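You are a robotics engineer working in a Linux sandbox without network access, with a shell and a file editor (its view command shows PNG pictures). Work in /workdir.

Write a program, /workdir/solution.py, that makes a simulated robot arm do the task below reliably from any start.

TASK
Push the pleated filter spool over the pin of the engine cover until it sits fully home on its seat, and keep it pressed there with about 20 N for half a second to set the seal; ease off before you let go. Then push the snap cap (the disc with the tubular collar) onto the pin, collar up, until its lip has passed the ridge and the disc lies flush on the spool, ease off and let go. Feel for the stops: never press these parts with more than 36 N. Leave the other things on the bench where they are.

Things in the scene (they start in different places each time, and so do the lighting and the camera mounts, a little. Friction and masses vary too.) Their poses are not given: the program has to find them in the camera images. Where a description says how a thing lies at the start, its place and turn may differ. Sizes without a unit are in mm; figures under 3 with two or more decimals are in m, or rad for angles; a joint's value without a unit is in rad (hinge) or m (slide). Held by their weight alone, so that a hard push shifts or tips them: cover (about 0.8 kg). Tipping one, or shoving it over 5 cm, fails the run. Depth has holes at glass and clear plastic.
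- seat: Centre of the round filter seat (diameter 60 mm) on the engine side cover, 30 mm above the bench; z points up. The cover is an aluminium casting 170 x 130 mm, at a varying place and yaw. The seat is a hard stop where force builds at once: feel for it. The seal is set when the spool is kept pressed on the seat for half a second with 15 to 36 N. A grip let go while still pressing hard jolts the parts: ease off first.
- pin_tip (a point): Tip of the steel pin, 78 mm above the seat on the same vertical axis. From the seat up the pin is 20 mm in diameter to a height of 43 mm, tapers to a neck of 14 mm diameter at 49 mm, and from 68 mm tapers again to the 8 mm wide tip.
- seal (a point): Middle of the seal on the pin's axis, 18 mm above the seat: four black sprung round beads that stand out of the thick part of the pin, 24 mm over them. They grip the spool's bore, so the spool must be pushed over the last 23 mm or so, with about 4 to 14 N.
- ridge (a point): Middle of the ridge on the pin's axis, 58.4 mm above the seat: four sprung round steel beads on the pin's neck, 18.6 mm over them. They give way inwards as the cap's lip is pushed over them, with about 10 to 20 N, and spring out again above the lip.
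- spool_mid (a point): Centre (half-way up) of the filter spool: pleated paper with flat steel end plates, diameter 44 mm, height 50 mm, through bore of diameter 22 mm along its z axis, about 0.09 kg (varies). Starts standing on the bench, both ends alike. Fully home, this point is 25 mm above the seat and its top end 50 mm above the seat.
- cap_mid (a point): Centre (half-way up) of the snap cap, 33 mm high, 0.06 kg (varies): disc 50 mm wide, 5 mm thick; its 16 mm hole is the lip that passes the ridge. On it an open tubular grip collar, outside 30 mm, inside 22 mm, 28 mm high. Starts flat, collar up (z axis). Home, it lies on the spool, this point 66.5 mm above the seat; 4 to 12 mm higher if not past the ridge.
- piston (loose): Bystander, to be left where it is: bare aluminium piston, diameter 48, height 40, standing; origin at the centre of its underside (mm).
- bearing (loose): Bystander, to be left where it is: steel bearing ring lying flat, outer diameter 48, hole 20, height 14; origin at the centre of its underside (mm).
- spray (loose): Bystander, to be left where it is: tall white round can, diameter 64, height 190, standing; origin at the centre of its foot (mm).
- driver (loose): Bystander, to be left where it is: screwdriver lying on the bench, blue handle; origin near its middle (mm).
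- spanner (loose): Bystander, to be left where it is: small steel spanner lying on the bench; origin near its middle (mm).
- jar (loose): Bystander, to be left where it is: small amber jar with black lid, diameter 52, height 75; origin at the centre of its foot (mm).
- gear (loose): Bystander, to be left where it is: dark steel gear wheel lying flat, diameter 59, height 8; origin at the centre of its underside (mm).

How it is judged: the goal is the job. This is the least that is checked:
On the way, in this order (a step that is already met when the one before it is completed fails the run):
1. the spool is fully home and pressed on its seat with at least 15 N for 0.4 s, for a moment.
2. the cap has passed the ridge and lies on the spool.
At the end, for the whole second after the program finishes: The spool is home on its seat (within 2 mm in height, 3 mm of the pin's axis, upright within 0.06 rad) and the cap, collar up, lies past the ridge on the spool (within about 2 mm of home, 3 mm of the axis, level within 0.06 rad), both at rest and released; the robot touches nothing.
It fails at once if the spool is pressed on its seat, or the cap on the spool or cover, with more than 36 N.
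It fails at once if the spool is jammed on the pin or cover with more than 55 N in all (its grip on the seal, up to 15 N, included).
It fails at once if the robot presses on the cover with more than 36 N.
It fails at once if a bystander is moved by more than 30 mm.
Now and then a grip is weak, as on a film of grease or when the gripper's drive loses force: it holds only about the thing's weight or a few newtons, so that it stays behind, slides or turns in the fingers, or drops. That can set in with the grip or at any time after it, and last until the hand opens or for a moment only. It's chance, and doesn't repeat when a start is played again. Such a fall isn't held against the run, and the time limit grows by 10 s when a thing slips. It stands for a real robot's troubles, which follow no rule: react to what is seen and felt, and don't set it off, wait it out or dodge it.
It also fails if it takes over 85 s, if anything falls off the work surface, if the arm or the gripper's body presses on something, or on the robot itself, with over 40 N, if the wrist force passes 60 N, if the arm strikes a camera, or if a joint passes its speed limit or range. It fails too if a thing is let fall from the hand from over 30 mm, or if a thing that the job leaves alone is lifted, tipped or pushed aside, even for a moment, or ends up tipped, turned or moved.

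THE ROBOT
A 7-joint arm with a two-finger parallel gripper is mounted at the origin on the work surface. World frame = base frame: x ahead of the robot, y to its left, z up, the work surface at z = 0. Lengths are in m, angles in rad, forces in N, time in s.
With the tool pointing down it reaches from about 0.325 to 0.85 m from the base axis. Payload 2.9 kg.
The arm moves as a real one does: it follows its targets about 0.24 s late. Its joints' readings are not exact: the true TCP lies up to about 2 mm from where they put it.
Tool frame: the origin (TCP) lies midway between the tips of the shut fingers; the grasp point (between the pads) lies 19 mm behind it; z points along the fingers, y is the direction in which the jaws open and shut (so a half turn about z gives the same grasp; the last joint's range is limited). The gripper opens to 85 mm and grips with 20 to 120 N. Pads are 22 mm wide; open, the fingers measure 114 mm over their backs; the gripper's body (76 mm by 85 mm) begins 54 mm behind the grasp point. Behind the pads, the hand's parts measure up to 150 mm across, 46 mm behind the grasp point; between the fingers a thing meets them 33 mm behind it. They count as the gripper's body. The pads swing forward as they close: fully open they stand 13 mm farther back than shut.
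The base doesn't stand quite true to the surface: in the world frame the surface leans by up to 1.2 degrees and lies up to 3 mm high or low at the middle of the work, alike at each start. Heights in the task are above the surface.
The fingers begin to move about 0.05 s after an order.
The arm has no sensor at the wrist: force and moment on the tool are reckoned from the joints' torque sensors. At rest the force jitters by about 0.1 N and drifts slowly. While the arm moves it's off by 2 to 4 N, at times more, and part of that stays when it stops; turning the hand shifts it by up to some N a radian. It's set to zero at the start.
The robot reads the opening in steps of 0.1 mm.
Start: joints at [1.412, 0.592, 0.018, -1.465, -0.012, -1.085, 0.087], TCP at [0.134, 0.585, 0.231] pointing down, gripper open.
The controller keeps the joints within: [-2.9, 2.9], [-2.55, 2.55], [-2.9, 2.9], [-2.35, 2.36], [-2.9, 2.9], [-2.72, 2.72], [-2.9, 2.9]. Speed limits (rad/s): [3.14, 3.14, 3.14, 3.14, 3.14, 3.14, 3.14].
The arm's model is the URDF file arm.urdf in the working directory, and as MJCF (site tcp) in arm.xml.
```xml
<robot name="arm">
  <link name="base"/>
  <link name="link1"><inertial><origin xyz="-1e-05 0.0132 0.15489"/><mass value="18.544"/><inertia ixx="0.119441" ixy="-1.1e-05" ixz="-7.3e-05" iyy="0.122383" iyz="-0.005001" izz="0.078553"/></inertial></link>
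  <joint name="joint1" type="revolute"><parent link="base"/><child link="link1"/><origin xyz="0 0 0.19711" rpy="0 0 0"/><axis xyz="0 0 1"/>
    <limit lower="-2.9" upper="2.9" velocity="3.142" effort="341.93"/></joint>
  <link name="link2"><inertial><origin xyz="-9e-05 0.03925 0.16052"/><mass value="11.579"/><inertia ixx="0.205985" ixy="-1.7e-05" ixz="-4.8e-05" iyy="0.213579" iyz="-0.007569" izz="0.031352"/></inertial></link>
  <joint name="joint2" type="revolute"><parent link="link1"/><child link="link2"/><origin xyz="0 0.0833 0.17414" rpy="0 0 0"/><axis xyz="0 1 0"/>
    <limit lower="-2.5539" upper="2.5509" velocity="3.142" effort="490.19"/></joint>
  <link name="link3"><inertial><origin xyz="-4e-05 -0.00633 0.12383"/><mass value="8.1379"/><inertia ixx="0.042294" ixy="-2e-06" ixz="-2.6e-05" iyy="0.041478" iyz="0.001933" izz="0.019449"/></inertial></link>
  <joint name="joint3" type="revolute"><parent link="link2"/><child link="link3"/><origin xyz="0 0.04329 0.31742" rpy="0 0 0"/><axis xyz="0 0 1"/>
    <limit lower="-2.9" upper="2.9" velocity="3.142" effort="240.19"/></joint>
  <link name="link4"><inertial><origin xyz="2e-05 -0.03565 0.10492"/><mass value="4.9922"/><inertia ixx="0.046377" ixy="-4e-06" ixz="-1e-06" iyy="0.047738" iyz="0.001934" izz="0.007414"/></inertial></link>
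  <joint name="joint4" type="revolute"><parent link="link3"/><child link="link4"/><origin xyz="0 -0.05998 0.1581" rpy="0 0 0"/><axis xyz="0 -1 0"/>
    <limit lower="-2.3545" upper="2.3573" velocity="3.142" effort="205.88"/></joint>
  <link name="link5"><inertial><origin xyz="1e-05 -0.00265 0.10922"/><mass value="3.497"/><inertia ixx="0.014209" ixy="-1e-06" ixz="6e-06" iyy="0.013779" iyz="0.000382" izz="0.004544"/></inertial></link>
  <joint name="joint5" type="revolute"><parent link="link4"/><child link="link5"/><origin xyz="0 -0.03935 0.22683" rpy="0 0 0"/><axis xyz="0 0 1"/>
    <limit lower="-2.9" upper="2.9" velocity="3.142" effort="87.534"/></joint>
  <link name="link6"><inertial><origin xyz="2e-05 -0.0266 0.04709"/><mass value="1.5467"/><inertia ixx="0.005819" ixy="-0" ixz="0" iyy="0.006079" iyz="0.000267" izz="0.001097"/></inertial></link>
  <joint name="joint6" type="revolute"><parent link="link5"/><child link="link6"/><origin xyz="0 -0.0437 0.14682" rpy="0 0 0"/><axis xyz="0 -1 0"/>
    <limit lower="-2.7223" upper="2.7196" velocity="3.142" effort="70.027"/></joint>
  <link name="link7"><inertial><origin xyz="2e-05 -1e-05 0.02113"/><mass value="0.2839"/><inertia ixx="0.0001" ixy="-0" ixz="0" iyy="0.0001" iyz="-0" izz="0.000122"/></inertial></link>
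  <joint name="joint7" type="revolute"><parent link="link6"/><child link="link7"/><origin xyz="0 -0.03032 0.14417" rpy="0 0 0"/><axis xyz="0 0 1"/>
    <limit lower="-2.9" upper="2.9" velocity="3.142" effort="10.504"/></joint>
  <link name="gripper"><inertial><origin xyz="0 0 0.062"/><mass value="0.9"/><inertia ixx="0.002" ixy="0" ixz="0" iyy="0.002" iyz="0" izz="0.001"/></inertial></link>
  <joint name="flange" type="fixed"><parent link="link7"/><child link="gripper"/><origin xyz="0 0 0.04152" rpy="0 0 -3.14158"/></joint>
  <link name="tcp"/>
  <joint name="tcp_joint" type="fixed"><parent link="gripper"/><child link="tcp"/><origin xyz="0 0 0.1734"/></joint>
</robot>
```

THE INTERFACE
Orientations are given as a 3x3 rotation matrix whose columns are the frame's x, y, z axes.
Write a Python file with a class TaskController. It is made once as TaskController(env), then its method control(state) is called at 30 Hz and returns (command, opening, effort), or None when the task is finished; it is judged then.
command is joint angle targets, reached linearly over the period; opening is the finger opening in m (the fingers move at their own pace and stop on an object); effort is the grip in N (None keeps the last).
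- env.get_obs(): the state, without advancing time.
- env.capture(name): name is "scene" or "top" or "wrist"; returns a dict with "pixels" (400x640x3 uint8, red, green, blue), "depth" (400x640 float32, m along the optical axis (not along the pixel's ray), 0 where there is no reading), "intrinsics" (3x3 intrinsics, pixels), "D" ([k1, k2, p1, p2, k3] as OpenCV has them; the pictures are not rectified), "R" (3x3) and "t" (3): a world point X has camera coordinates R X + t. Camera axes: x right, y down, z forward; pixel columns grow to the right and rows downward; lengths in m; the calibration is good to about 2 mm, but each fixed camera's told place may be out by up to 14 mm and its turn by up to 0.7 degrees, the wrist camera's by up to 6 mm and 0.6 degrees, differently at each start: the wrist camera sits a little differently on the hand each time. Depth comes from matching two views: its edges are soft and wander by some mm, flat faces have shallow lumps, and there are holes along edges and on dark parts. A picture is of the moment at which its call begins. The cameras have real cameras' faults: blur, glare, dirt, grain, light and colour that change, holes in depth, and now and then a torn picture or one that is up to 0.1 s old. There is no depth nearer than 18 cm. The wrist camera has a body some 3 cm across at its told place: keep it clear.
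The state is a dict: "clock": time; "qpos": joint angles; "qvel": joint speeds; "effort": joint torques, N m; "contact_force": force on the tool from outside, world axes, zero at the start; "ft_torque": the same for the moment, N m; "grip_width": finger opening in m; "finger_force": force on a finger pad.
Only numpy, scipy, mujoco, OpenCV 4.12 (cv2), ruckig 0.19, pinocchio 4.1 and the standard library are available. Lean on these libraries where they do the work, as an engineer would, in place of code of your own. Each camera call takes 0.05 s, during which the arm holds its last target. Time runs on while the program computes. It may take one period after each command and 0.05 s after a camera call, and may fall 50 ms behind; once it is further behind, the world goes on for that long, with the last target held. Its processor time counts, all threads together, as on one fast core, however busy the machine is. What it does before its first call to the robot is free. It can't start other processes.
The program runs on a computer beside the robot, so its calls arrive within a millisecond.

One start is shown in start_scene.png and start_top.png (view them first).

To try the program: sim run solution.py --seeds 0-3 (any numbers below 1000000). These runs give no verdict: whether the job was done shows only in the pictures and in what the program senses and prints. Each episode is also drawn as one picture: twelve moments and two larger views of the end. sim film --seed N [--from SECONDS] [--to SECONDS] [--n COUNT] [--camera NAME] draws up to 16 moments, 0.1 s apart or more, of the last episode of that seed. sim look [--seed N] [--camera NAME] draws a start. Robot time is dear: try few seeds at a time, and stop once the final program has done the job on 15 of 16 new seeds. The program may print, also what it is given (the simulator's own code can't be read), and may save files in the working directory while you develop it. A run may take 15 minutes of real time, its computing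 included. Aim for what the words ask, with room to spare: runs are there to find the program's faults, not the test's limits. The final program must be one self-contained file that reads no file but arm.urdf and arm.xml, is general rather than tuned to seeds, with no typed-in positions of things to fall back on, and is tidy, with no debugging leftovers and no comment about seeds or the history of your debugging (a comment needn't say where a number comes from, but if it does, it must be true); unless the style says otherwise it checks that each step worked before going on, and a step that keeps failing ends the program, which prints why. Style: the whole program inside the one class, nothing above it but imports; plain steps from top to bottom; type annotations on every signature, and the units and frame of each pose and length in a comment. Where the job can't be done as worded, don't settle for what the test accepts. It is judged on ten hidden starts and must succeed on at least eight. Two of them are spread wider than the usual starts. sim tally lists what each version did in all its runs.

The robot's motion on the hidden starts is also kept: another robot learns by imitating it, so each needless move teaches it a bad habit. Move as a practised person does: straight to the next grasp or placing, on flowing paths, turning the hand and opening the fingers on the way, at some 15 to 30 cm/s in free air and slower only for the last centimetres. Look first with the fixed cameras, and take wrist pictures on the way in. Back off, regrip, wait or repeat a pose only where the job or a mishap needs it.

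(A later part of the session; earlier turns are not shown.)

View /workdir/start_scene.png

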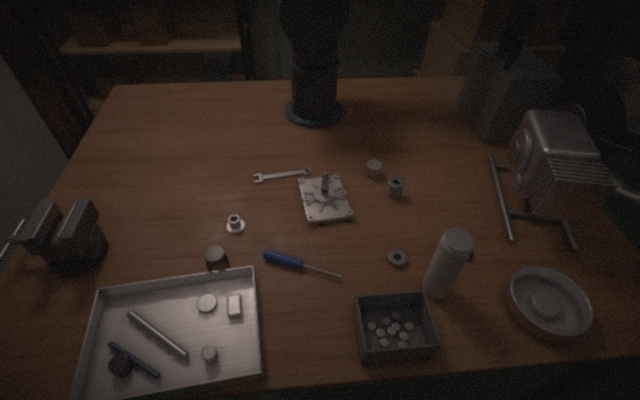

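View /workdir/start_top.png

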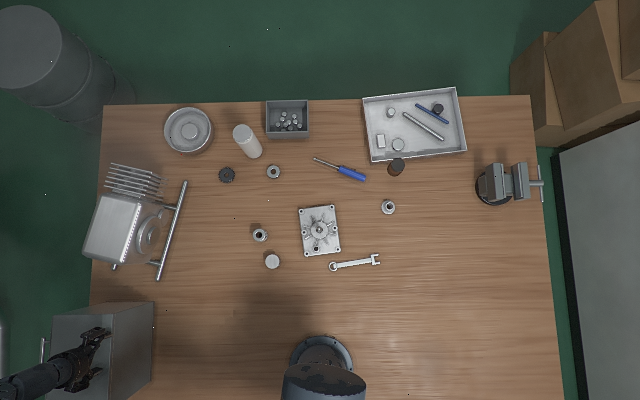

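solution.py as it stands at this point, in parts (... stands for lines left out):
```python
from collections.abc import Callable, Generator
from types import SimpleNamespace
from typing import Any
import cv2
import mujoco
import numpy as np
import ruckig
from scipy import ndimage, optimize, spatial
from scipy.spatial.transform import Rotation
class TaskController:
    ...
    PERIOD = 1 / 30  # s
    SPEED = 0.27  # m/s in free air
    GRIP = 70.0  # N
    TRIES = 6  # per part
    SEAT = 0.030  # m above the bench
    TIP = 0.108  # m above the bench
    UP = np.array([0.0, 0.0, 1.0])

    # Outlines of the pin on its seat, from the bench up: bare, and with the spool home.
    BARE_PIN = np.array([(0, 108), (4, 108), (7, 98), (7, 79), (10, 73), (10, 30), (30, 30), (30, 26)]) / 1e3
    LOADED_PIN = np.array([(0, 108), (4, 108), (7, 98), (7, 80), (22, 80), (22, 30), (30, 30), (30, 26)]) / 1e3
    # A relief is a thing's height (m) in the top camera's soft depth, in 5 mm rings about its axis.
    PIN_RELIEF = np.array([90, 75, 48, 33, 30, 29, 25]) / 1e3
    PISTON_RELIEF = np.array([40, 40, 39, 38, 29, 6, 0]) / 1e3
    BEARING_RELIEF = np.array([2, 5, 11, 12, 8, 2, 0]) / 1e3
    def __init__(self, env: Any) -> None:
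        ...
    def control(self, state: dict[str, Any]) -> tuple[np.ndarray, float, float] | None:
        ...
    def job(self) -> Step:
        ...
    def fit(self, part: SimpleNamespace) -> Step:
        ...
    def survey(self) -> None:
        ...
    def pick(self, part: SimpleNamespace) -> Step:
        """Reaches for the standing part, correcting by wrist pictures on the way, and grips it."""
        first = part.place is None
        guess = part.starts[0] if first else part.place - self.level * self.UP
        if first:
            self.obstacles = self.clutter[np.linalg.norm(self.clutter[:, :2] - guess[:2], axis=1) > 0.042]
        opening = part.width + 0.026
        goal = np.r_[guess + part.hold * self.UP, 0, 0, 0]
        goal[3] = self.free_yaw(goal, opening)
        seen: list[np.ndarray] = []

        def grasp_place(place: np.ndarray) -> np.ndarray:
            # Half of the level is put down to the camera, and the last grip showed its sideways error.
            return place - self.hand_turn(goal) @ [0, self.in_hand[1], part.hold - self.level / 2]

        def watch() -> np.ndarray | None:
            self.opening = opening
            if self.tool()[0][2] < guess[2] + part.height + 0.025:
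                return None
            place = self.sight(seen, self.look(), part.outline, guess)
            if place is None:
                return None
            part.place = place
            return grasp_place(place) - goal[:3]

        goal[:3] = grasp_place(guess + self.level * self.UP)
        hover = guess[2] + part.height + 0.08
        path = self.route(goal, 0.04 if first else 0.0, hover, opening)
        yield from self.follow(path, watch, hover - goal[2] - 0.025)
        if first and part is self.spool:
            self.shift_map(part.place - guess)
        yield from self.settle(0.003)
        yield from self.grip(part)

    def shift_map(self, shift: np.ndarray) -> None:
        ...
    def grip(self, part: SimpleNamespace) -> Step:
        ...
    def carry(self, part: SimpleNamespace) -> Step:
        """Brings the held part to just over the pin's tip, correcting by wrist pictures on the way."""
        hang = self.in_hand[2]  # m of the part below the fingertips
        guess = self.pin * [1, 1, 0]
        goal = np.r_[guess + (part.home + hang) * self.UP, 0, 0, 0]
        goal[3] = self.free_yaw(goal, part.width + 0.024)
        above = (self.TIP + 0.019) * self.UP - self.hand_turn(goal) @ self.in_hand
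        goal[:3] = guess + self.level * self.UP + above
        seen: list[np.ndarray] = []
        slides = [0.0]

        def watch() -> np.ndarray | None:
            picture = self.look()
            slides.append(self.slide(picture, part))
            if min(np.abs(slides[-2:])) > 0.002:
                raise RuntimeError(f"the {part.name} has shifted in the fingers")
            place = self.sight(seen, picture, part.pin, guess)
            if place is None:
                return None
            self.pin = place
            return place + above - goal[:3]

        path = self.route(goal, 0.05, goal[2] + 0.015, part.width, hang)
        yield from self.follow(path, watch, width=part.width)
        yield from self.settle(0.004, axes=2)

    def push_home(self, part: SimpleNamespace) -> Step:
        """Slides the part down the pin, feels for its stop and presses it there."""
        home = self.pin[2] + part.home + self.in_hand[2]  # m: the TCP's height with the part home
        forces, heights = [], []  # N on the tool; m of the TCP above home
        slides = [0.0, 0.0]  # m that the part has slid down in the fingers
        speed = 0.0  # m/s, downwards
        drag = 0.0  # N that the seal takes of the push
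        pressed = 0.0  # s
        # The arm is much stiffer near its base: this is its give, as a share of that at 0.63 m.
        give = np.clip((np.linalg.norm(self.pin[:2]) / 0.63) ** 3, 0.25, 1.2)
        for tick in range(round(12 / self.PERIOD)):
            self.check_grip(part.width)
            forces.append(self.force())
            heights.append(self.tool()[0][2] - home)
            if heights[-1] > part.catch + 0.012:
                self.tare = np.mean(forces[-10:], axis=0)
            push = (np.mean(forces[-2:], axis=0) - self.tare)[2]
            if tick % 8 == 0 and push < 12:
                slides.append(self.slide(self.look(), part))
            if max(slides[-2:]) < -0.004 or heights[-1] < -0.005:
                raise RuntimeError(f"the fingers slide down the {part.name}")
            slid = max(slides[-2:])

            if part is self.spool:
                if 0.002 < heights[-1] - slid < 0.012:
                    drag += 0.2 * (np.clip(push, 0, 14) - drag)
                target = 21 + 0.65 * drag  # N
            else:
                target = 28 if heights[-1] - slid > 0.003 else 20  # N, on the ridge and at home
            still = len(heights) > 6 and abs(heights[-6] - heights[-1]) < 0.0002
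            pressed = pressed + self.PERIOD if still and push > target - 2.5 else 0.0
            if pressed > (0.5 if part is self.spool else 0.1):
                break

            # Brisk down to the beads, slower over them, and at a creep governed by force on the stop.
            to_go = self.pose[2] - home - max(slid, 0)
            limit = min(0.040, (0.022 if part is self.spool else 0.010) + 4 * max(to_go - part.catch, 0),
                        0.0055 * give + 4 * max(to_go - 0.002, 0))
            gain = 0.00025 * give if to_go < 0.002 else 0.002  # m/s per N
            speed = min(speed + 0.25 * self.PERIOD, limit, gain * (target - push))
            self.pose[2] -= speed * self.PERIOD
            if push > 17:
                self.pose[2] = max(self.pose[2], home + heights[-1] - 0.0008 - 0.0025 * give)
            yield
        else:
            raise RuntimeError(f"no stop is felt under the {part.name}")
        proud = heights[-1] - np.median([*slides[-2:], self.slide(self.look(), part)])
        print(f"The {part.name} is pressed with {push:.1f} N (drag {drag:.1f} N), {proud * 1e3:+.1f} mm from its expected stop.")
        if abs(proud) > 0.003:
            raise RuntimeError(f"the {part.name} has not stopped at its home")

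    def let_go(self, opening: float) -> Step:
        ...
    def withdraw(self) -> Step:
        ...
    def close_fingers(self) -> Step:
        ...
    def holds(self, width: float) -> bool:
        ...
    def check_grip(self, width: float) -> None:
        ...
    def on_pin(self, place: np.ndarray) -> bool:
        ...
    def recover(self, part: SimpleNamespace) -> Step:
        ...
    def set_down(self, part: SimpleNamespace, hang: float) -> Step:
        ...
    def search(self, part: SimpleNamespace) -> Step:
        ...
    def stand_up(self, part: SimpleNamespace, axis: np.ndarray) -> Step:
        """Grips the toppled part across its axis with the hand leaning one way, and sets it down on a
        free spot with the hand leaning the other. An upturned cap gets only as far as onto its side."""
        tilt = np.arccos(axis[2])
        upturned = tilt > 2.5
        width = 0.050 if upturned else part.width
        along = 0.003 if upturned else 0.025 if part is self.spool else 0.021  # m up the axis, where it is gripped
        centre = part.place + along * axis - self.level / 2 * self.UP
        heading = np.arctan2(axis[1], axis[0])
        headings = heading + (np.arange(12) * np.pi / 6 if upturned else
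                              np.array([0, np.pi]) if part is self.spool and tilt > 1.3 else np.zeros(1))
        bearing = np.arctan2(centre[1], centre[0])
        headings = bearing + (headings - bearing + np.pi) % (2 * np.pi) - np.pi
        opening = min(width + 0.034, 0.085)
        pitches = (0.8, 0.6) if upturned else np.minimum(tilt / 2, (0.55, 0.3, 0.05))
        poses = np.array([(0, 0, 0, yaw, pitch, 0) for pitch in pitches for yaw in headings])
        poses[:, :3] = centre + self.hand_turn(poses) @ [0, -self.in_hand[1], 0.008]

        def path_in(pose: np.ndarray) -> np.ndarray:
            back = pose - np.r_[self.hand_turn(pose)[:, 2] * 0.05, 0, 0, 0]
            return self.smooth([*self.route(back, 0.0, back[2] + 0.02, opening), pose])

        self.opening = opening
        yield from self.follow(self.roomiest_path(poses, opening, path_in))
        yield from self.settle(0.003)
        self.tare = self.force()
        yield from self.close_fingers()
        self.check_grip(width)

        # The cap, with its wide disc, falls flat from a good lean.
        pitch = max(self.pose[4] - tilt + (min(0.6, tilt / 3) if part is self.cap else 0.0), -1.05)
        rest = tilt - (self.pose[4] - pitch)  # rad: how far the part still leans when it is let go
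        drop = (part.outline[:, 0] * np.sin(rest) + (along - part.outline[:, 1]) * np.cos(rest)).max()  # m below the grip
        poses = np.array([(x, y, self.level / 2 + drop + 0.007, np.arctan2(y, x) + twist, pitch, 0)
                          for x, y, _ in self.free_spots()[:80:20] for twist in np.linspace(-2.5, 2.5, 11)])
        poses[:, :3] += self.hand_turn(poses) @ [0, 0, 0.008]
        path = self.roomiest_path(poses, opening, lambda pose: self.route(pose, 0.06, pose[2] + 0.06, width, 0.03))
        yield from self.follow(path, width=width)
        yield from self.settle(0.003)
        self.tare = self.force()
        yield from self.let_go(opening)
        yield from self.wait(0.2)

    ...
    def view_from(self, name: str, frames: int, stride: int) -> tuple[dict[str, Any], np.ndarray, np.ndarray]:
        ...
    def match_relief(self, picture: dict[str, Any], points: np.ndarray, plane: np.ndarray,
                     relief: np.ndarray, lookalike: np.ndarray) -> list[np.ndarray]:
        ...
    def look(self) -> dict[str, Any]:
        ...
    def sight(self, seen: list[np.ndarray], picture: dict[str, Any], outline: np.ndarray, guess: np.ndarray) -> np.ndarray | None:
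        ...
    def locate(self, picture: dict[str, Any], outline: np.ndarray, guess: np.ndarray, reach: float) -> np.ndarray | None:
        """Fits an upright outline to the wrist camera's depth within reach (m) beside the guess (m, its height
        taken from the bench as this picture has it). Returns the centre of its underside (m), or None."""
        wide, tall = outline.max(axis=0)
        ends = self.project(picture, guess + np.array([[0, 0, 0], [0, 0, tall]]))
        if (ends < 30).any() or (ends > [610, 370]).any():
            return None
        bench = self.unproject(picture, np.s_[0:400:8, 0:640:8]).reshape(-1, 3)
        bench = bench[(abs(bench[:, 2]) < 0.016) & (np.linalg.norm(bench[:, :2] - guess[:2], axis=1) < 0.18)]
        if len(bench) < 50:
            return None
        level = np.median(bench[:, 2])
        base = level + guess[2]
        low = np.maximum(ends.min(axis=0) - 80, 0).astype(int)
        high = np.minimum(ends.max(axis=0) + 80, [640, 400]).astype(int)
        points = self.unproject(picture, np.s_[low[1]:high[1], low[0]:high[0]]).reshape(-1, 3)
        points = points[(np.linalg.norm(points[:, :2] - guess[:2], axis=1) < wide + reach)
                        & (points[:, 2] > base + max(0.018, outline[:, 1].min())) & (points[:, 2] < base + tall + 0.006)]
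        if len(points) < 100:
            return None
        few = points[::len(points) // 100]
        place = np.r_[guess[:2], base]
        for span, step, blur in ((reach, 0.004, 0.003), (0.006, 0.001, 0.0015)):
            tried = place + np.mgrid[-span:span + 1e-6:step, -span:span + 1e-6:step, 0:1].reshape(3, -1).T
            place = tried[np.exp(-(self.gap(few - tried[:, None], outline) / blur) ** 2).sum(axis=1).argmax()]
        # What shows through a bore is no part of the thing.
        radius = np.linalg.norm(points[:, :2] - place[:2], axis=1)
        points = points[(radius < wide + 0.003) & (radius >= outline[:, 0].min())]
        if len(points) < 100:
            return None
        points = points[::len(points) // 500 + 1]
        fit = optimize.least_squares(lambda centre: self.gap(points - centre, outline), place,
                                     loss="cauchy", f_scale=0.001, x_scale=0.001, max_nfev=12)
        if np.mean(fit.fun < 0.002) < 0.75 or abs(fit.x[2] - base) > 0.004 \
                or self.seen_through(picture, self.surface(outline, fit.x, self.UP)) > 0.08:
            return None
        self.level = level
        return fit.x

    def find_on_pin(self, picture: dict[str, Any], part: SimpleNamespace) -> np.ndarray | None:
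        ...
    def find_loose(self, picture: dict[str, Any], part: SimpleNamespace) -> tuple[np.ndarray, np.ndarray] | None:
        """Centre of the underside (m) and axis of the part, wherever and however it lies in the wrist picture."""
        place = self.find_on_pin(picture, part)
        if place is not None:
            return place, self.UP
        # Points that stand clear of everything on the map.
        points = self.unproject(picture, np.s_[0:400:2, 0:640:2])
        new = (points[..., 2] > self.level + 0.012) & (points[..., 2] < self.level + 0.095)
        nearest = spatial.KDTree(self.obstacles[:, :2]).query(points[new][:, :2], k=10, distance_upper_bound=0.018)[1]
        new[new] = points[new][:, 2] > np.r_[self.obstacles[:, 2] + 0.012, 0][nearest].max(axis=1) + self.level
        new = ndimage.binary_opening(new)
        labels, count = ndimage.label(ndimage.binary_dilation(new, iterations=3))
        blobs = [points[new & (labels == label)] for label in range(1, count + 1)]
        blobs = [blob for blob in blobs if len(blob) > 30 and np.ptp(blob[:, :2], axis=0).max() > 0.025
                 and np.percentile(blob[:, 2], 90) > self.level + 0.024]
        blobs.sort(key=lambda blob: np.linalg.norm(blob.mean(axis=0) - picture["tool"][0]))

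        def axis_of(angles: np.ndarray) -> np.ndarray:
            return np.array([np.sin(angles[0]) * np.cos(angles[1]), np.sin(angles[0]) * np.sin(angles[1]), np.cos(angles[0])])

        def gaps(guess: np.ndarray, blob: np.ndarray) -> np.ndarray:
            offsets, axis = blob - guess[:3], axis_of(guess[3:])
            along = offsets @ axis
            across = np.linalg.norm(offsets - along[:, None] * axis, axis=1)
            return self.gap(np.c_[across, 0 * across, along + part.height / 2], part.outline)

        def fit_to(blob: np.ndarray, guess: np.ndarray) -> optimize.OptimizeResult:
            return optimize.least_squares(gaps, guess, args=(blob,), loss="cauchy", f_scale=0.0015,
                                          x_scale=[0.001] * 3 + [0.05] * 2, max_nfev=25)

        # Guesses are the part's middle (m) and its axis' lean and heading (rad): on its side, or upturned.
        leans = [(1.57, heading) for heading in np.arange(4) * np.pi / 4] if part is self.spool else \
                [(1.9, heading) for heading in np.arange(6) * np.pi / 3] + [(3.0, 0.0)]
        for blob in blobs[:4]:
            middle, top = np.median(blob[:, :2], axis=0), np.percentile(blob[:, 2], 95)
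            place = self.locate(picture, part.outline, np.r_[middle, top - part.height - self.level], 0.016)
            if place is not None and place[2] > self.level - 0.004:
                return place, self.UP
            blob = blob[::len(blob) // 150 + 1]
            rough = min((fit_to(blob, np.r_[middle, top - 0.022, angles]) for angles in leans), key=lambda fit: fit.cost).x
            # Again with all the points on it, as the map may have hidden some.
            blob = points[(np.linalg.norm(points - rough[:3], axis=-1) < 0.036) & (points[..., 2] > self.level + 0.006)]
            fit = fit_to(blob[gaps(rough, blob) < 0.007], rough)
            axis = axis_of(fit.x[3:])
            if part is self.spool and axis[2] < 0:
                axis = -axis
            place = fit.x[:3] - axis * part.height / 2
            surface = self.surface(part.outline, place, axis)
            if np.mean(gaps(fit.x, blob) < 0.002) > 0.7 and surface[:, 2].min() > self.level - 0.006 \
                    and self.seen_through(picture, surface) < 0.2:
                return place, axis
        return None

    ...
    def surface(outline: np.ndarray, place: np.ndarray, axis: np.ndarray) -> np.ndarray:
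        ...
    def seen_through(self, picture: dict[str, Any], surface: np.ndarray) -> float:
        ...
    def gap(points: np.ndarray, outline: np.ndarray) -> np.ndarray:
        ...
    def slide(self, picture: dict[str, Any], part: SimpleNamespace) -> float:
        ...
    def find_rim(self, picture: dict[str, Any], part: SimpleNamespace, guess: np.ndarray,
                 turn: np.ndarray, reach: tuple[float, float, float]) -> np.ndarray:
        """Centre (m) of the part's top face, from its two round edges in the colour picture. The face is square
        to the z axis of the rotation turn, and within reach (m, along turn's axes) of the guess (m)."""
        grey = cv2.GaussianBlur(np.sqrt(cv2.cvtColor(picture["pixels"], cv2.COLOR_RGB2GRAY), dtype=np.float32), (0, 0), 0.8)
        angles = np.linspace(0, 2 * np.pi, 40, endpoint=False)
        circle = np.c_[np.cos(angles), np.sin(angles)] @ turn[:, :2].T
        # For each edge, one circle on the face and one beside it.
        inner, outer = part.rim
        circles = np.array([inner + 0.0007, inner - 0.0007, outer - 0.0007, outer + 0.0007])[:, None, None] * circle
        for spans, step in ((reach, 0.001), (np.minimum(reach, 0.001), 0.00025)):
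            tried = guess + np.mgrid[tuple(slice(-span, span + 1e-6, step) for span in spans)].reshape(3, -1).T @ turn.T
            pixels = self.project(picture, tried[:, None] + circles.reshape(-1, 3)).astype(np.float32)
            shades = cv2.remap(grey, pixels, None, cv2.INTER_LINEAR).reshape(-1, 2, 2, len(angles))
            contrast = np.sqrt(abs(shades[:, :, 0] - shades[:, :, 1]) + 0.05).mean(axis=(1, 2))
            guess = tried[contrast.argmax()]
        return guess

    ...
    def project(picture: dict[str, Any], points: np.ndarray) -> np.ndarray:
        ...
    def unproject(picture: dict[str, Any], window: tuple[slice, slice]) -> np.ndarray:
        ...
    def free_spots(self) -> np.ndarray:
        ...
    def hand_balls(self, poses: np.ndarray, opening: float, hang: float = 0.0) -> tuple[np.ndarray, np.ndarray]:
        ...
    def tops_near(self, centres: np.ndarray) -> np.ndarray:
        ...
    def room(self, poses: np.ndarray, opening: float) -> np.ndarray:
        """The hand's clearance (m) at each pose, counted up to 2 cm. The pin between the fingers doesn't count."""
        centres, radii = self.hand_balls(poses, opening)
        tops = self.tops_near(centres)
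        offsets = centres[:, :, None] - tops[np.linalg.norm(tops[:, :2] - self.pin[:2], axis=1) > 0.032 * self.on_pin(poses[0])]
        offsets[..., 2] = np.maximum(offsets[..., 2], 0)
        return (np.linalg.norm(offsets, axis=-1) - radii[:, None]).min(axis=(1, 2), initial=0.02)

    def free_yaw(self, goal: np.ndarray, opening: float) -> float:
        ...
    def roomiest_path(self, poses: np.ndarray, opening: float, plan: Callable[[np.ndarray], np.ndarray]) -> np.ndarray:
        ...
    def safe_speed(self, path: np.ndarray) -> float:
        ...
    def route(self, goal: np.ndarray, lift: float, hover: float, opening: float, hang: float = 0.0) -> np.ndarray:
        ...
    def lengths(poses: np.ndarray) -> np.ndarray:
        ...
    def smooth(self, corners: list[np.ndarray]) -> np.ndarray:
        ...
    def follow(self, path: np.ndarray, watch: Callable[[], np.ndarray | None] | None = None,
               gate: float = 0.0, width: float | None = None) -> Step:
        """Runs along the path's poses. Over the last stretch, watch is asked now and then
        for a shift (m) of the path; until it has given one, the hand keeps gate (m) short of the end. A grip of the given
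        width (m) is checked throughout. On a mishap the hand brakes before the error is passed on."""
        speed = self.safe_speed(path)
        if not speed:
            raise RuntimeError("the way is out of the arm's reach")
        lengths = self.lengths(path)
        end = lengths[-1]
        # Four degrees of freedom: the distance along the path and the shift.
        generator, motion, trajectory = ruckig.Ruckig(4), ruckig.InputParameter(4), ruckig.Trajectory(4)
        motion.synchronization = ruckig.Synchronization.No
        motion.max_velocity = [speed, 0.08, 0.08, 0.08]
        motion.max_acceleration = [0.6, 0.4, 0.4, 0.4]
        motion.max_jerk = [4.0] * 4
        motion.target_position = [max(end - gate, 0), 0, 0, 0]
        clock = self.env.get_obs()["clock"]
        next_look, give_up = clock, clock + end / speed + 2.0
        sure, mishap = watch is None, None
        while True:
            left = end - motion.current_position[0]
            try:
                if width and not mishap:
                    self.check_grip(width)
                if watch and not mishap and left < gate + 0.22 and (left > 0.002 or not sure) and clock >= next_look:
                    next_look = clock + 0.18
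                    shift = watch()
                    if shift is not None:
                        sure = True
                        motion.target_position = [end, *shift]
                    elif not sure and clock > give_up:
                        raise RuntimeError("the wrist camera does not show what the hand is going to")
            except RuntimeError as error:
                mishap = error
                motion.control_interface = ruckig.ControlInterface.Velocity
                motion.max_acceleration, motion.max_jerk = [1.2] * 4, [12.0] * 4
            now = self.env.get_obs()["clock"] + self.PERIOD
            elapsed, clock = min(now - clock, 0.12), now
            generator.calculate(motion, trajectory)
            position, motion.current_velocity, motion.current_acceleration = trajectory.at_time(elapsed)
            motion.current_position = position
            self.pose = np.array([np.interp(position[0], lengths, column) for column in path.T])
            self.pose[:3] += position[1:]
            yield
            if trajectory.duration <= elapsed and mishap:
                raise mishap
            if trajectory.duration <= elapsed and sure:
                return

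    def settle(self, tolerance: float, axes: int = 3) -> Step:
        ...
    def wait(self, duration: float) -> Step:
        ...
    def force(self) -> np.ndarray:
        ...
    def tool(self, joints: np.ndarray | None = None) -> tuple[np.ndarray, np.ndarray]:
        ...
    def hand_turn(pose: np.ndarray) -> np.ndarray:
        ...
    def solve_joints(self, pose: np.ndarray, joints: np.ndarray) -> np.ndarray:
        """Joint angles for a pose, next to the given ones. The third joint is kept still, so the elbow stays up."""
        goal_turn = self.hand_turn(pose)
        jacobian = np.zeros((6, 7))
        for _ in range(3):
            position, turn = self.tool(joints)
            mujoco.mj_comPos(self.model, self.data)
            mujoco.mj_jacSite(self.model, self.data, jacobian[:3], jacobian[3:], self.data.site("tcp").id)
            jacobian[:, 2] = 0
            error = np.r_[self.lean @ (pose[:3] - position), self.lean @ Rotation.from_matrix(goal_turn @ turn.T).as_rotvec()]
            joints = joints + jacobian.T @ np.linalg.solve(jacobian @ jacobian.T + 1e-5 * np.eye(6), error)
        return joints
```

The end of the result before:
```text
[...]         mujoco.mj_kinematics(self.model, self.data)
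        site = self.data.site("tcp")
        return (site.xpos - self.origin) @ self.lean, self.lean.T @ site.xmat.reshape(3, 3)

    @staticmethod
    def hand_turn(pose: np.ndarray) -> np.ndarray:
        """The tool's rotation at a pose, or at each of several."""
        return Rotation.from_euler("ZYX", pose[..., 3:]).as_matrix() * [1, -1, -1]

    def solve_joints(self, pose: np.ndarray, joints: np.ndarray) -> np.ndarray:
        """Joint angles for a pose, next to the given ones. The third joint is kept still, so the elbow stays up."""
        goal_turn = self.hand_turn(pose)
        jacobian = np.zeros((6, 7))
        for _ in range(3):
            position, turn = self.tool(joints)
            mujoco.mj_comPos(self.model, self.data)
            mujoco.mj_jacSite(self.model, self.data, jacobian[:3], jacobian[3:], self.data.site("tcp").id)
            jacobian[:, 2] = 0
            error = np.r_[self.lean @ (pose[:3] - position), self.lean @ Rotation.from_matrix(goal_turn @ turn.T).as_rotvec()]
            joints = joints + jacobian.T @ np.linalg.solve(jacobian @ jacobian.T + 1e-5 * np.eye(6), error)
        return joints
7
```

```bash
cd /workdir; cat > e8.py <<'E'
exec(open('ed.py').read())
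R("drag = 0.0  # N that the seal takes of the push","drag = 5.0  # N that the seal takes of the push, assumed until it is felt")
R('''is pressed with {push:.1f} N (drag {drag:.1f} N), {proud''','''is pressed with {push:.1f} N, {proud''')
R('''        fit = optimize.least_squares(lambda centre: self.gap(points - centre, outline), place,
                                     loss="cauchy", f_scale=0.001, x_scale=0.001, max_nfev=12)''','''
        def gaps(centre: np.ndarray) -> np.ndarray:
            return self.gap(points - centre, outline)

        fit = optimize.least_squares(gaps, place, loss="cauchy", f_scale=0.001, x_scale=0.001, max_nfev=12)''')
R('''        blobs.sort(key=lambda blob: np.linalg.norm(blob.mean(axis=0) - picture["tool"][0]))
''','''        distances = [np.linalg.norm(blob.mean(axis=0) - picture["tool"][0]) for blob in blobs]
''')
R('''        for blob in blobs[:4]:
''','''        for blob in (blobs[index] for index in np.argsort(distances)[:4]):
''')
R('''            rough = min((fit_to(blob, np.r_[middle, top - 0.022, angles]) for angles in leans), key=lambda fit: fit.cost).x
''','''            fits = [fit_to(blob, np.r_[middle, top - 0.022, angles]) for angles in leans]
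            rough = fits[np.argmin([fit.cost for fit in fits])].x
''')
R('''        path = self.roomiest_path(poses, opening, lambda pose: self.route(pose, 0.06, pose[2] + 0.06, width, 0.03))
        yield from self.follow(path, width=width)''','''
        def path_over(pose: np.ndarray) -> np.ndarray:
            return self.route(pose, 0.06, pose[2] + 0.06, width, 0.03)

        yield from self.follow(self.roomiest_path(poses, opening, path_over), width=width)''')
between('''        """Runs along the path's poses.''','''        speed = self.safe''','''        """Runs along the path's poses. Over the last stretch, watch is asked now and then for a shift (m)
        of the path; until it has given one, the hand keeps gate (m) short of the end. A grip of the given
        width (m) is checked throughout. On a mishap the hand brakes before the error is passed on."""
''')
R('''        offsets = centres[:, :, None] - tops[np.linalg.norm(tops[:, :2] - self.pin[:2], axis=1) > 0.032 * self.on_pin(poses[0])]
''','''        if self.on_pin(poses[0]):
            tops = tops[np.linalg.norm(tops[:, :2] - self.pin[:2], axis=1) > 0.032]
        offsets = centres[:, :, None] - tops
''')
R('''            error = np.r_[self.lean @ (pose[:3] - position), self.lean @ Rotation.from_matrix(goal_turn @ turn.T).as_rotvec()]
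''','''            twist = Rotation.from_matrix(goal_turn @ turn.T).as_rotvec()
            error = np.r_[self.lean @ (pose[:3] - position), self.lean @ twist]  # world frame
''')
R('''        grey = cv2.GaussianBlur(np.sqrt(cv2.cvtColor(picture["pixels"], cv2.COLOR_RGB2GRAY), dtype=np.float32), (0, 0), 0.8)
''','''        grey = np.sqrt(cv2.cvtColor(picture["pixels"], cv2.COLOR_RGB2GRAY), dtype=np.float32)
        grey = cv2.GaussianBlur(grey, (0, 0), 0.8)
''')
R('''        # Outlines of the pin''' .lstrip(),'''# Outlines (m) of the pin''')
R('''        first = part.place is None
        guess = part.starts[0] if first else part.place - self.level * self.UP
''','''        first = part.place is None
        guess = part.starts[0] if first else part.place - self.level * self.UP  # m, its height taken from the bench
''')
R('''        opening = part.width + 0.026
        goal = np.r_[guess + part.hold * self.UP, 0, 0, 0]
''','''        opening = part.width + 0.026  # m
        goal = np.r_[guess + part.hold * self.UP, 0, 0, 0]  # pose
''')
R('''            # Half of the level is put down to the camera, and the last grip showed its sideways error.
''','''            """The TCP's place (m) for the part at this place (m). Half of the level is put down to
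            the wrist camera's error; the last grip has shown its sideways error."""
''')
R("hover = guess[2] + part.height + 0.08\n","hover = guess[2] + part.height + 0.08  # m\n")
R("- self.hand_turn(goal) @ self.in_hand\n","- self.hand_turn(goal) @ self.in_hand  # m: the TCP from the pin's foot\n")
R("        slides = [0.0]\n","        slides = [0.0]  # m\n")
R("to_go = self.pose[2] - home - max(slid, 0)\n","to_go = self.pose[2] - home - max(slid, 0)  # m\n")
R("            if push > 17:\n","            if push > 17:  # on a hard contact the command may not run far ahead of the hand\n")
R("self.slide(self.look(), part)])\n","self.slide(self.look(), part)])  # m above home\n")
save()
E
python e8.py; sed -n 278,620p solution.py; awk 'length>122{print NR": "length}' solution.py; grep -n lambda solution.py
```

```text
        else:
            raise RuntimeError(f"no stop is felt under the {part.name}")
        proud = heights[-1] - np.median([*slides[-2:], self.slide(self.look(), part)])  # m above home
        print(f"The {part.name} is pressed with {push:.1f} N, {proud * 1e3:+.1f} mm from its expected stop.")
        if abs(proud) > 0.003:
            raise RuntimeError(f"the {part.name} has not stopped at its home")

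    def let_go(self, opening: float) -> Step:
        """Eases off and opens the fingers to the opening (m)."""
        for _ in range(60):
            if (self.force() - self.tare)[2] < 10:
                break
            # Friction in the joints swallows the first millimetres of a reversal.
            self.pose[2] += (0.025 if self.pose[2] - self.tool()[0][2] < 0.0035 else 0.007) * self.PERIOD
            yield
        self.opening = opening
        for _ in range(20):
            yield
            if self.state["grip_width"] > opening - 0.014:
                break

    def withdraw(self) -> Step:
        """Rises clear of the cap and checks with the wrist camera that it lies on the spool."""
        yield from self.follow(self.smooth([self.pose, self.pose + [0, 0, 0.06, 0, 0, 0]]))
        yield from self.settle(0.005)
        for _ in range(4):
            place = self.find_on_pin(self.look(), self.cap)
            if place is not None and abs(place[2] - self.level - self.cap.home) < 0.0025:
                print(f"The cap is seen {(place[2] - self.level - self.cap.home) * 1e3:+.1f} mm from its home.")
                return
            yield
        raise RuntimeError("the cap is not seen lying on the spool")

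    def close_fingers(self) -> Step:
        self.opening = 0.0
        for _ in range(30):
            # The pads swing forward as they close; this takes up the joints' friction ahead of the lift.
            self.pose[2] = min(self.pose[2] + 0.0004, self.tool()[0][2] + 0.002)
            yield
            if self.state["finger_force"] > 10:
                break
        yield from self.wait(0.07)

    def holds(self, width: float) -> bool:
        """Whether the fingers are shut on something of about this width (m)."""
        return self.opening == 0 and -0.007 < self.state["grip_width"] - width < 0.002

    def check_grip(self, width: float) -> None:
        """Raises unless the fingers press on something of about this width (m)."""
        if not self.holds(width):
            raise RuntimeError(f"the part is not in the fingers, which are {self.state['grip_width'] * 1e3:.0f} mm apart")
        if self.state["clock"] - self.firm_at > 0.2:
            raise RuntimeError("the grip has gone slack")

    def on_pin(self, place: np.ndarray) -> bool:
        """Whether a place (m) is on the pin's axis."""
        return np.linalg.norm(place[:2] - self.pin[:2]) < 0.015

    # ------------------------------------------------------------------ after a mishap

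    def recover(self, part: SimpleNamespace) -> Step:
        """Empties the hand and finds the part again, standing on the bench or on the pin."""
        if part.place is None:
            part.starts.append(part.starts.pop(0))
            return
        if self.holds(part.width) and self.state["finger_force"] > 0.3 and abs(self.pose[4]) < 0.01:
            hang = self.in_hand[2] + max(self.slide(self.look(), part), 0)
            threaded = self.on_pin(self.pose[:3]) and self.tool()[0][2] - hang < self.pin[2] + self.TIP - 0.010
            if not threaded and self.pose[2] - hang > self.level + 0.012:
                yield from self.set_down(part, hang)
        yield from self.let_go(max(part.width, self.state["grip_width"]) + 0.026)
        for _ in range(4):
            axis = yield from self.search(part)
            if axis[2] > np.cos(0.1):
                return
            yield from self.stand_up(part, axis)
        raise RuntimeError(f"the {part.name} does not stay upright")

    def set_down(self, part: SimpleNamespace, hang: float) -> Step:
        """Lowers the upright part, which hangs (m) below the fingertips, to just over a free spot."""
        goal = np.r_[self.free_spots()[0] + (self.level + hang + 0.007) * self.UP, 0, 0, 0]
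        goal[3] = self.free_yaw(goal, part.width + 0.026)
        aside = np.linalg.norm(goal[:2] - self.pose[:2])
        yield from self.follow(self.route(goal, 0.0, goal[2] + min(aside, 0.04), part.width, hang))
        yield from self.settle(0.003)

    def search(self, part: SimpleNamespace) -> Step:
        """Looks from ever higher until the part is seen at rest. Notes its place and returns its axis."""
        spot = self.tool()[0][:2]
        bearing = np.arctan2(spot[1], spot[0])
        for height, outwards in ((0.18, 0.0), (0.34, 0.0), (0.34, 0.15), (0.34, -0.15)):
            radius = np.clip(np.linalg.norm(spot) + outwards, 0.36, 0.72)
            yaw = self.pose[3] if height < 0.2 else bearing
            view = np.array([radius * np.cos(bearing), radius * np.sin(bearing), height, yaw, 0, 0])
            yield from self.follow(self.route(view, float(np.clip(0.13 - self.pose[2], 0, 0.06)), height, self.opening))
            yield from self.settle(0.005)
            last, misses = None, 0
            for _ in range(12):
                found = self.find_loose(self.look(), part)
                if found and last and np.linalg.norm(found[0] - last[0]) < 0.004:
                    part.place, axis = found
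                    print(f"The {part.name} is found at {part.place.round(3)}, leaning {np.degrees(np.arccos(axis[2])):.0f} degrees.")
                    return axis
                last, misses = found or last, misses + (found is None)
                if misses == 3:
                    break
                yield from self.wait(0.15)
        raise RuntimeError(f"the {part.name} is nowhere to be seen")

    def stand_up(self, part: SimpleNamespace, axis: np.ndarray) -> Step:
        """Grips the toppled part across its axis with the hand leaning one way, and sets it down on a
        free spot with the hand leaning the other. An upturned cap gets only as far as onto its side."""
        tilt = np.arccos(axis[2])
        upturned = tilt > 2.5
        width = 0.050 if upturned else part.width
        along = 0.003 if upturned else 0.025 if part is self.spool else 0.021  # m up the axis, where it is gripped
        centre = part.place + along * axis - self.level / 2 * self.UP
        heading = np.arctan2(axis[1], axis[0])
        headings = heading + (np.arange(12) * np.pi / 6 if upturned else
                              np.array([0, np.pi]) if part is self.spool and tilt > 1.3 else np.zeros(1))
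        bearing = np.arctan2(centre[1], centre[0])
        headings = bearing + (headings - bearing + np.pi) % (2 * np.pi) - np.pi
        opening = min(width + 0.034, 0.085)
        pitches = (0.8, 0.6) if upturned else np.minimum(tilt / 2, (0.55, 0.3, 0.05))
        poses = np.array([(0, 0, 0, yaw, pitch, 0) for pitch in pitches for yaw in headings])
        poses[:, :3] = centre + self.hand_turn(poses) @ [0, -self.in_hand[1], 0.008]

        def path_in(pose: np.ndarray) -> np.ndarray:
            back = pose - np.r_[self.hand_turn(pose)[:, 2] * 0.05, 0, 0, 0]
            return self.smooth([*self.route(back, 0.0, back[2] + 0.02, opening), pose])

        self.opening = opening
        yield from self.follow(self.roomiest_path(poses, opening, path_in))
        yield from self.settle(0.003)
        self.tare = self.force()
        yield from self.close_fingers()
        self.check_grip(width)

        # The cap, with its wide disc, falls flat from a good lean.
        pitch = max(self.pose[4] - tilt + (min(0.6, tilt / 3) if part is self.cap else 0.0), -1.05)
        rest = tilt - (self.pose[4] - pitch)  # rad: how far the part still leans when it is let go
        drop = (part.outline[:, 0] * np.sin(rest) + (along - part.outline[:, 1]) * np.cos(rest)).max()  # m below the grip
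        poses = np.array([(x, y, self.level / 2 + drop + 0.007, np.arctan2(y, x) + twist, pitch, 0)
                          for x, y, _ in self.free_spots()[:80:20] for twist in np.linspace(-2.5, 2.5, 11)])
        poses[:, :3] += self.hand_turn(poses) @ [0, 0, 0.008]

        def path_over(pose: np.ndarray) -> np.ndarray:
            return self.route(pose, 0.06, pose[2] + 0.06, width, 0.03)

        yield from self.follow(self.roomiest_path(poses, opening, path_over), width=width)
        yield from self.settle(0.003)
        self.tare = self.force()
        yield from self.let_go(opening)
        yield from self.wait(0.2)

    # ------------------------------------------------------------------ seeing

    def view_from(self, name: str, frames: int, stride: int) -> tuple[dict[str, Any], np.ndarray, np.ndarray]:
        """A fixed camera's picture with its depth averaged, its pixels' points (m, world x and y, height
        above the bench) and the bench's plane as it sees it (m, world z = plane @ [x, y, 1])."""
        pictures = [self.env.capture(name) for _ in range(frames)]
        depths = np.array([picture["depth"] for picture in pictures])
        picture = dict(pictures[0], depth=depths.sum(0) / np.maximum((depths > 0).sum(0), 1))
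        points = self.unproject(picture, np.s_[0:400:stride, 0:640:stride])
        x, y, z = points.reshape(-1, 3)[::5].T
        near = (abs(z) < 0.04) & (x > 0.25) & (x < 0.8) & (abs(y) < 0.4)
        terms, z = np.c_[x, y, np.ones_like(x)][near], z[near]
        if len(z) < 100:
            raise RuntimeError(f"the {name} camera does not show the bench")
        plane = np.array([0, 0, np.median(z)])
        for band in (0.015, 0.008, 0.005, 0.004):
            flat = abs(z - terms @ plane) < band
            plane = np.linalg.lstsq(terms[flat], z[flat], rcond=None)[0]
        points[..., 2] -= points[..., :2] @ plane[:2] + plane[2]
        return picture, points, plane

    def match_relief(self, picture: dict[str, Any], points: np.ndarray, plane: np.ndarray,
                     relief: np.ndarray, lookalike: np.ndarray) -> list[np.ndarray]:
        """The three places (m) within reach where the top view is most like the relief, best first.
        Places that are more like the lookalike rank lower."""
        x, y = np.mgrid[0.15:0.9:0.002, -0.6:0.6:0.002]
        grid = np.dstack([x, y, plane[0] * x + plane[1] * y + plane[2] + 0.8 * relief.max()])
        pixels = self.project(picture, grid).astype(np.float32)
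        valid = (picture["depth"] > 0).astype(np.float32)
        heights = cv2.remap(points[..., 2].astype(np.float32) * valid, pixels, None, cv2.INTER_LINEAR)
        valid = cv2.remap(valid, pixels, None, cv2.INTER_LINEAR)
        radius = np.hypot(*np.mgrid[-16:17, -16:17]) * 0.002
        disc = (radius < 0.033).astype(np.float32)
        shapes = [np.interp(radius, (np.arange(7) + 0.5) * 0.005, rings) * disc for rings in (relief, lookalike)]
        # Squared differences, summed over the pixels that have depth.
        actual = cv2.filter2D(heights**2 / np.maximum(valid, 1e-3), -1, disc)
        expected = [cv2.filter2D(valid, -1, shape**2) for shape in shapes]
        own, other = (actual - 2 * cv2.filter2D(heights, -1, shape) + square for shape, square in zip(shapes, expected))
        misfit = own / np.maximum(expected[0], 1e-9) * np.where(ndimage.minimum_filter(other, 5) < own, 3, 1)
        misfit[(expected[0] < 0.3 * (shapes[0] ** 2).sum()) | (np.hypot(x, y) < 0.28) | (np.hypot(x, y) > 0.87)] = np.inf
        places = []
        for _ in range(3):
            best = np.unravel_index(misfit.argmin(), misfit.shape)
            places.append(np.array([x[best], y[best], 0.0]))
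            misfit[np.hypot(x - x[best], y - y[best]) < 0.04] = np.inf
        return places

    def look(self) -> dict[str, Any]:
        """A wrist picture, with R and t for the bench frame and the TCP's place (m) and rotation.
        These come from the picture's own pose, as a picture may be late."""
        self.state = self.env.get_obs()
        picture = self.env.capture("wrist")
        turn, shift = picture["R"] @ self.lean, picture["t"] + picture["R"] @ self.origin
        return dict(picture, R=turn, t=shift, tool=((self.mount[0] - shift) @ turn, turn.T @ self.mount[1]))

    def sight(self, seen: list[np.ndarray], picture: dict[str, Any], outline: np.ndarray, guess: np.ndarray) -> np.ndarray | None:
        """Looks for an upright thing near the guess (m, as for locate) and adds its place (m) to those seen.
        Returns its place once the latest sightings agree."""
        place = self.locate(picture, outline, guess, 0.040)
        if place is not None:
            seen.append(place)
        if len(seen) < 2 or (len(seen) == 2 and np.linalg.norm(seen[0] - seen[1]) > 0.004):
            return None
        return np.median(seen[-3:], axis=0)

    def locate(self, picture: dict[str, Any], outline: np.ndarray, guess: np.ndarray, reach: float) -> np.ndarray | None:
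        """Fits an upright outline to the wrist camera's depth within reach (m) beside the guess (m, its height
        taken from the bench as this picture has it). Returns the centre of its underside (m), or None."""
        wide, tall = outline.max(axis=0)
        ends = self.project(picture, guess + np.array([[0, 0, 0], [0, 0, tall]]))
        if (ends < 30).any() or (ends > [610, 370]).any():
            return None
        bench = self.unproject(picture, np.s_[0:400:8, 0:640:8]).reshape(-1, 3)
        bench = bench[(abs(bench[:, 2]) < 0.016) & (np.linalg.norm(bench[:, :2] - guess[:2], axis=1) < 0.18)]
        if len(bench) < 50:
            return None
        level = np.median(bench[:, 2])
        base = level + guess[2]
        low = np.maximum(ends.min(axis=0) - 80, 0).astype(int)
        high = np.minimum(ends.max(axis=0) + 80, [640, 400]).astype(int)
        points = self.unproject(picture, np.s_[low[1]:high[1], low[0]:high[0]]).reshape(-1, 3)
        points = points[(np.linalg.norm(points[:, :2] - guess[:2], axis=1) < wide + reach)
                        & (points[:, 2] > base + max(0.018, outline[:, 1].min())) & (points[:, 2] < base + tall + 0.006)]
        if len(points) < 100:
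            return None
        few = points[::len(points) // 100]
        place = np.r_[guess[:2], base]
        for span, step, blur in ((reach, 0.004, 0.003), (0.006, 0.001, 0.0015)):
            tried = place + np.mgrid[-span:span + 1e-6:step, -span:span + 1e-6:step, 0:1].reshape(3, -1).T
            place = tried[np.exp(-(self.gap(few - tried[:, None], outline) / blur) ** 2).sum(axis=1).argmax()]
        # What shows through a bore is no part of the thing.
        radius = np.linalg.norm(points[:, :2] - place[:2], axis=1)
        points = points[(radius < wide + 0.003) & (radius >= outline[:, 0].min())]
        if len(points) < 100:
            return None
        points = points[::len(points) // 500 + 1]

        def gaps(centre: np.ndarray) -> np.ndarray:
            return self.gap(points - centre, outline)

        fit = optimize.least_squares(gaps, place, loss="cauchy", f_scale=0.001, x_scale=0.001, max_nfev=12)
        if np.mean(fit.fun < 0.002) < 0.75 or abs(fit.x[2] - base) > 0.004 \
                or self.seen_through(picture, self.surface(outline, fit.x, self.UP)) > 0.08:
            return None
        self.level = level
        return fit.x

    def find_on_pin(self, picture: dict[str, Any], part: SimpleNamespace) -> np.ndarray | None:
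        """Centre of the part's underside (m) if it is seen upright somewhere along the pin."""
        points = self.unproject(picture, np.s_[0:400:2, 0:640:2]).reshape(-1, 3)
        radius = np.linalg.norm(points[:, :2] - self.pin[:2], axis=1)
        heights = points[(radius > 0.011) & (radius < part.rim[1] + 0.002) & (points[:, 2] < 0.17), 2] - self.level
        if len(heights) < 20:
            return None
        base = np.percentile(heights, 90) - part.height
        if base < part.home - 0.004:
            return None
        return self.locate(picture, part.outline, np.r_[self.pin[:2], base], 0.012)

    def find_loose(self, picture: dict[str, Any], part: SimpleNamespace) -> tuple[np.ndarray, np.ndarray] | None:
        """Centre of the underside (m) and axis of the part, wherever and however it lies in the wrist picture."""
        place = self.find_on_pin(picture, part)
        if place is not None:
            return place, self.UP
        # Points that stand clear of everything on the map.
        points = self.unproject(picture, np.s_[0:400:2, 0:640:2])
        new = (points[..., 2] > self.level + 0.012) & (points[..., 2] < self.level + 0.095)
        nearest = spatial.KDTree(self.obstacles[:, :2]).query(points[new][:, :2], k=10, distance_upper_bound=0.018)[1]
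        new[new] = points[new][:, 2] > np.r_[self.obstacles[:, 2] + 0.012, 0][nearest].max(axis=1) + self.level
        new = ndimage.binary_opening(new)
        labels, count = ndimage.label(ndimage.binary_dilation(new, iterations=3))
        blobs = [points[new & (labels == label)] for label in range(1, count + 1)]
        blobs = [blob for blob in blobs if len(blob) > 30 and np.ptp(blob[:, :2], axis=0).max() > 0.025
                 and np.percentile(blob[:, 2], 90) > self.level + 0.024]
        distances = [np.linalg.norm(blob.mean(axis=0) - picture["tool"][0]) for blob in blobs]

        def axis_of(angles: np.ndarray) -> np.ndarray:
            return np.array([np.sin(angles[0]) * np.cos(angles[1]), np.sin(angles[0]) * np.sin(angles[1]), np.cos(angles[0])])

        def gaps(guess: np.ndarray, blob: np.ndarray) -> np.ndarray:
            offsets, axis = blob - guess[:3], axis_of(guess[3:])
            along = offsets @ axis
            across = np.linalg.norm(offsets - along[:, None] * axis, axis=1)
            return self.gap(np.c_[across, 0 * across, along + part.height / 2], part.outline)

        def fit_to(blob: np.ndarray, guess: np.ndarray) -> optimize.OptimizeResult:
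            return optimize.least_squares(gaps, guess, args=(blob,), loss="cauchy", f_scale=0.0015,
                                          x_scale=[0.001] * 3 + [0.05] * 2, max_nfev=25)

        # Guesses are the part's middle (m) and its axis' lean and heading (rad): on its side, or upturned.
        leans = [(1.57, heading) for heading in np.arange(4) * np.pi / 4] if part is self.spool else \
                [(1.9, heading) for heading in np.arange(6) * np.pi / 3] + [(3.0, 0.0)]
        for blob in (blobs[index] for index in np.argsort(distances)[:4]):
            middle, top = np.median(blob[:, :2], axis=0), np.percentile(blob[:, 2], 95)
            place = self.locate(picture, part.outline, np.r_[middle, top - part.height - self.level], 0.016)
            if place is not None and place[2] > self.level - 0.004:
                return place, self.UP
            blob = blob[::len(blob) // 150 + 1]
            fits = [fit_to(blob, np.r_[middle, top - 0.022, angles]) for angles in leans]
            rough = fits[np.argmin([fit.cost for fit in fits])].x
            # Again with all the points on it, as the map may have hidden some.
            blob = points[(np.linalg.norm(points - rough[:3], axis=-1) < 0.036) & (points[..., 2] > self.level + 0.006)]
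            fit = fit_to(blob[gaps(rough, blob) < 0.007], rough)
            axis = axis_of(fit.x[3:])
            if part is self.spool and axis[2] < 0:
                axis = -axis
            place = fit.x[:3] - axis * part.height / 2
            surface = self.surface(part.outline, place, axis)
            if np.mean(gaps(fit.x, blob) < 0.002) > 0.7 and surface[:, 2].min() > self.level - 0.006 \
                    and self.seen_through(picture, surface) < 0.2:
                return place, axis
        return None

    @staticmethod
    def surface(outline: np.ndarray, place: np.ndarray, axis: np.ndarray) -> np.ndarray:
        """Points (m) all over a round thing that has its underside at the place (m) and the given axis."""
        lengths = np.r_[0, np.cumsum(np.linalg.norm(np.diff(outline, axis=0), axis=1))]
        radius, height = (np.interp(np.arange(0, lengths[-1], 0.003), lengths, column)[:, None, None] for column in outline.T)
        angles = np.linspace(0, 2 * np.pi, 20, endpoint=False)
        circle = np.c_[np.cos(angles), np.sin(angles)] @ np.linalg.svd(axis[None])[2][1:]
        return (place + radius * circle + height * axis).reshape(-1, 3)

    def seen_through(self, picture: dict[str, Any], surface: np.ndarray) -> float:
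        """The share of a supposed thing's surface points (m) at which the camera sees something farther off."""
        nearest = cv2.erode(picture["depth"], np.ones((3, 3), np.uint8))
        seen = cv2.remap(nearest, self.project(picture, surface)[None].astype(np.float32), None, cv2.INTER_NEAREST)[0]
        behind = seen - (surface @ picture["R"][2] + picture["t"][2]) > 0.006
        return behind.sum() / max((seen > 0).sum(), 1)
379: 134
488: 130
570: 126
610: 126
754: 123
```

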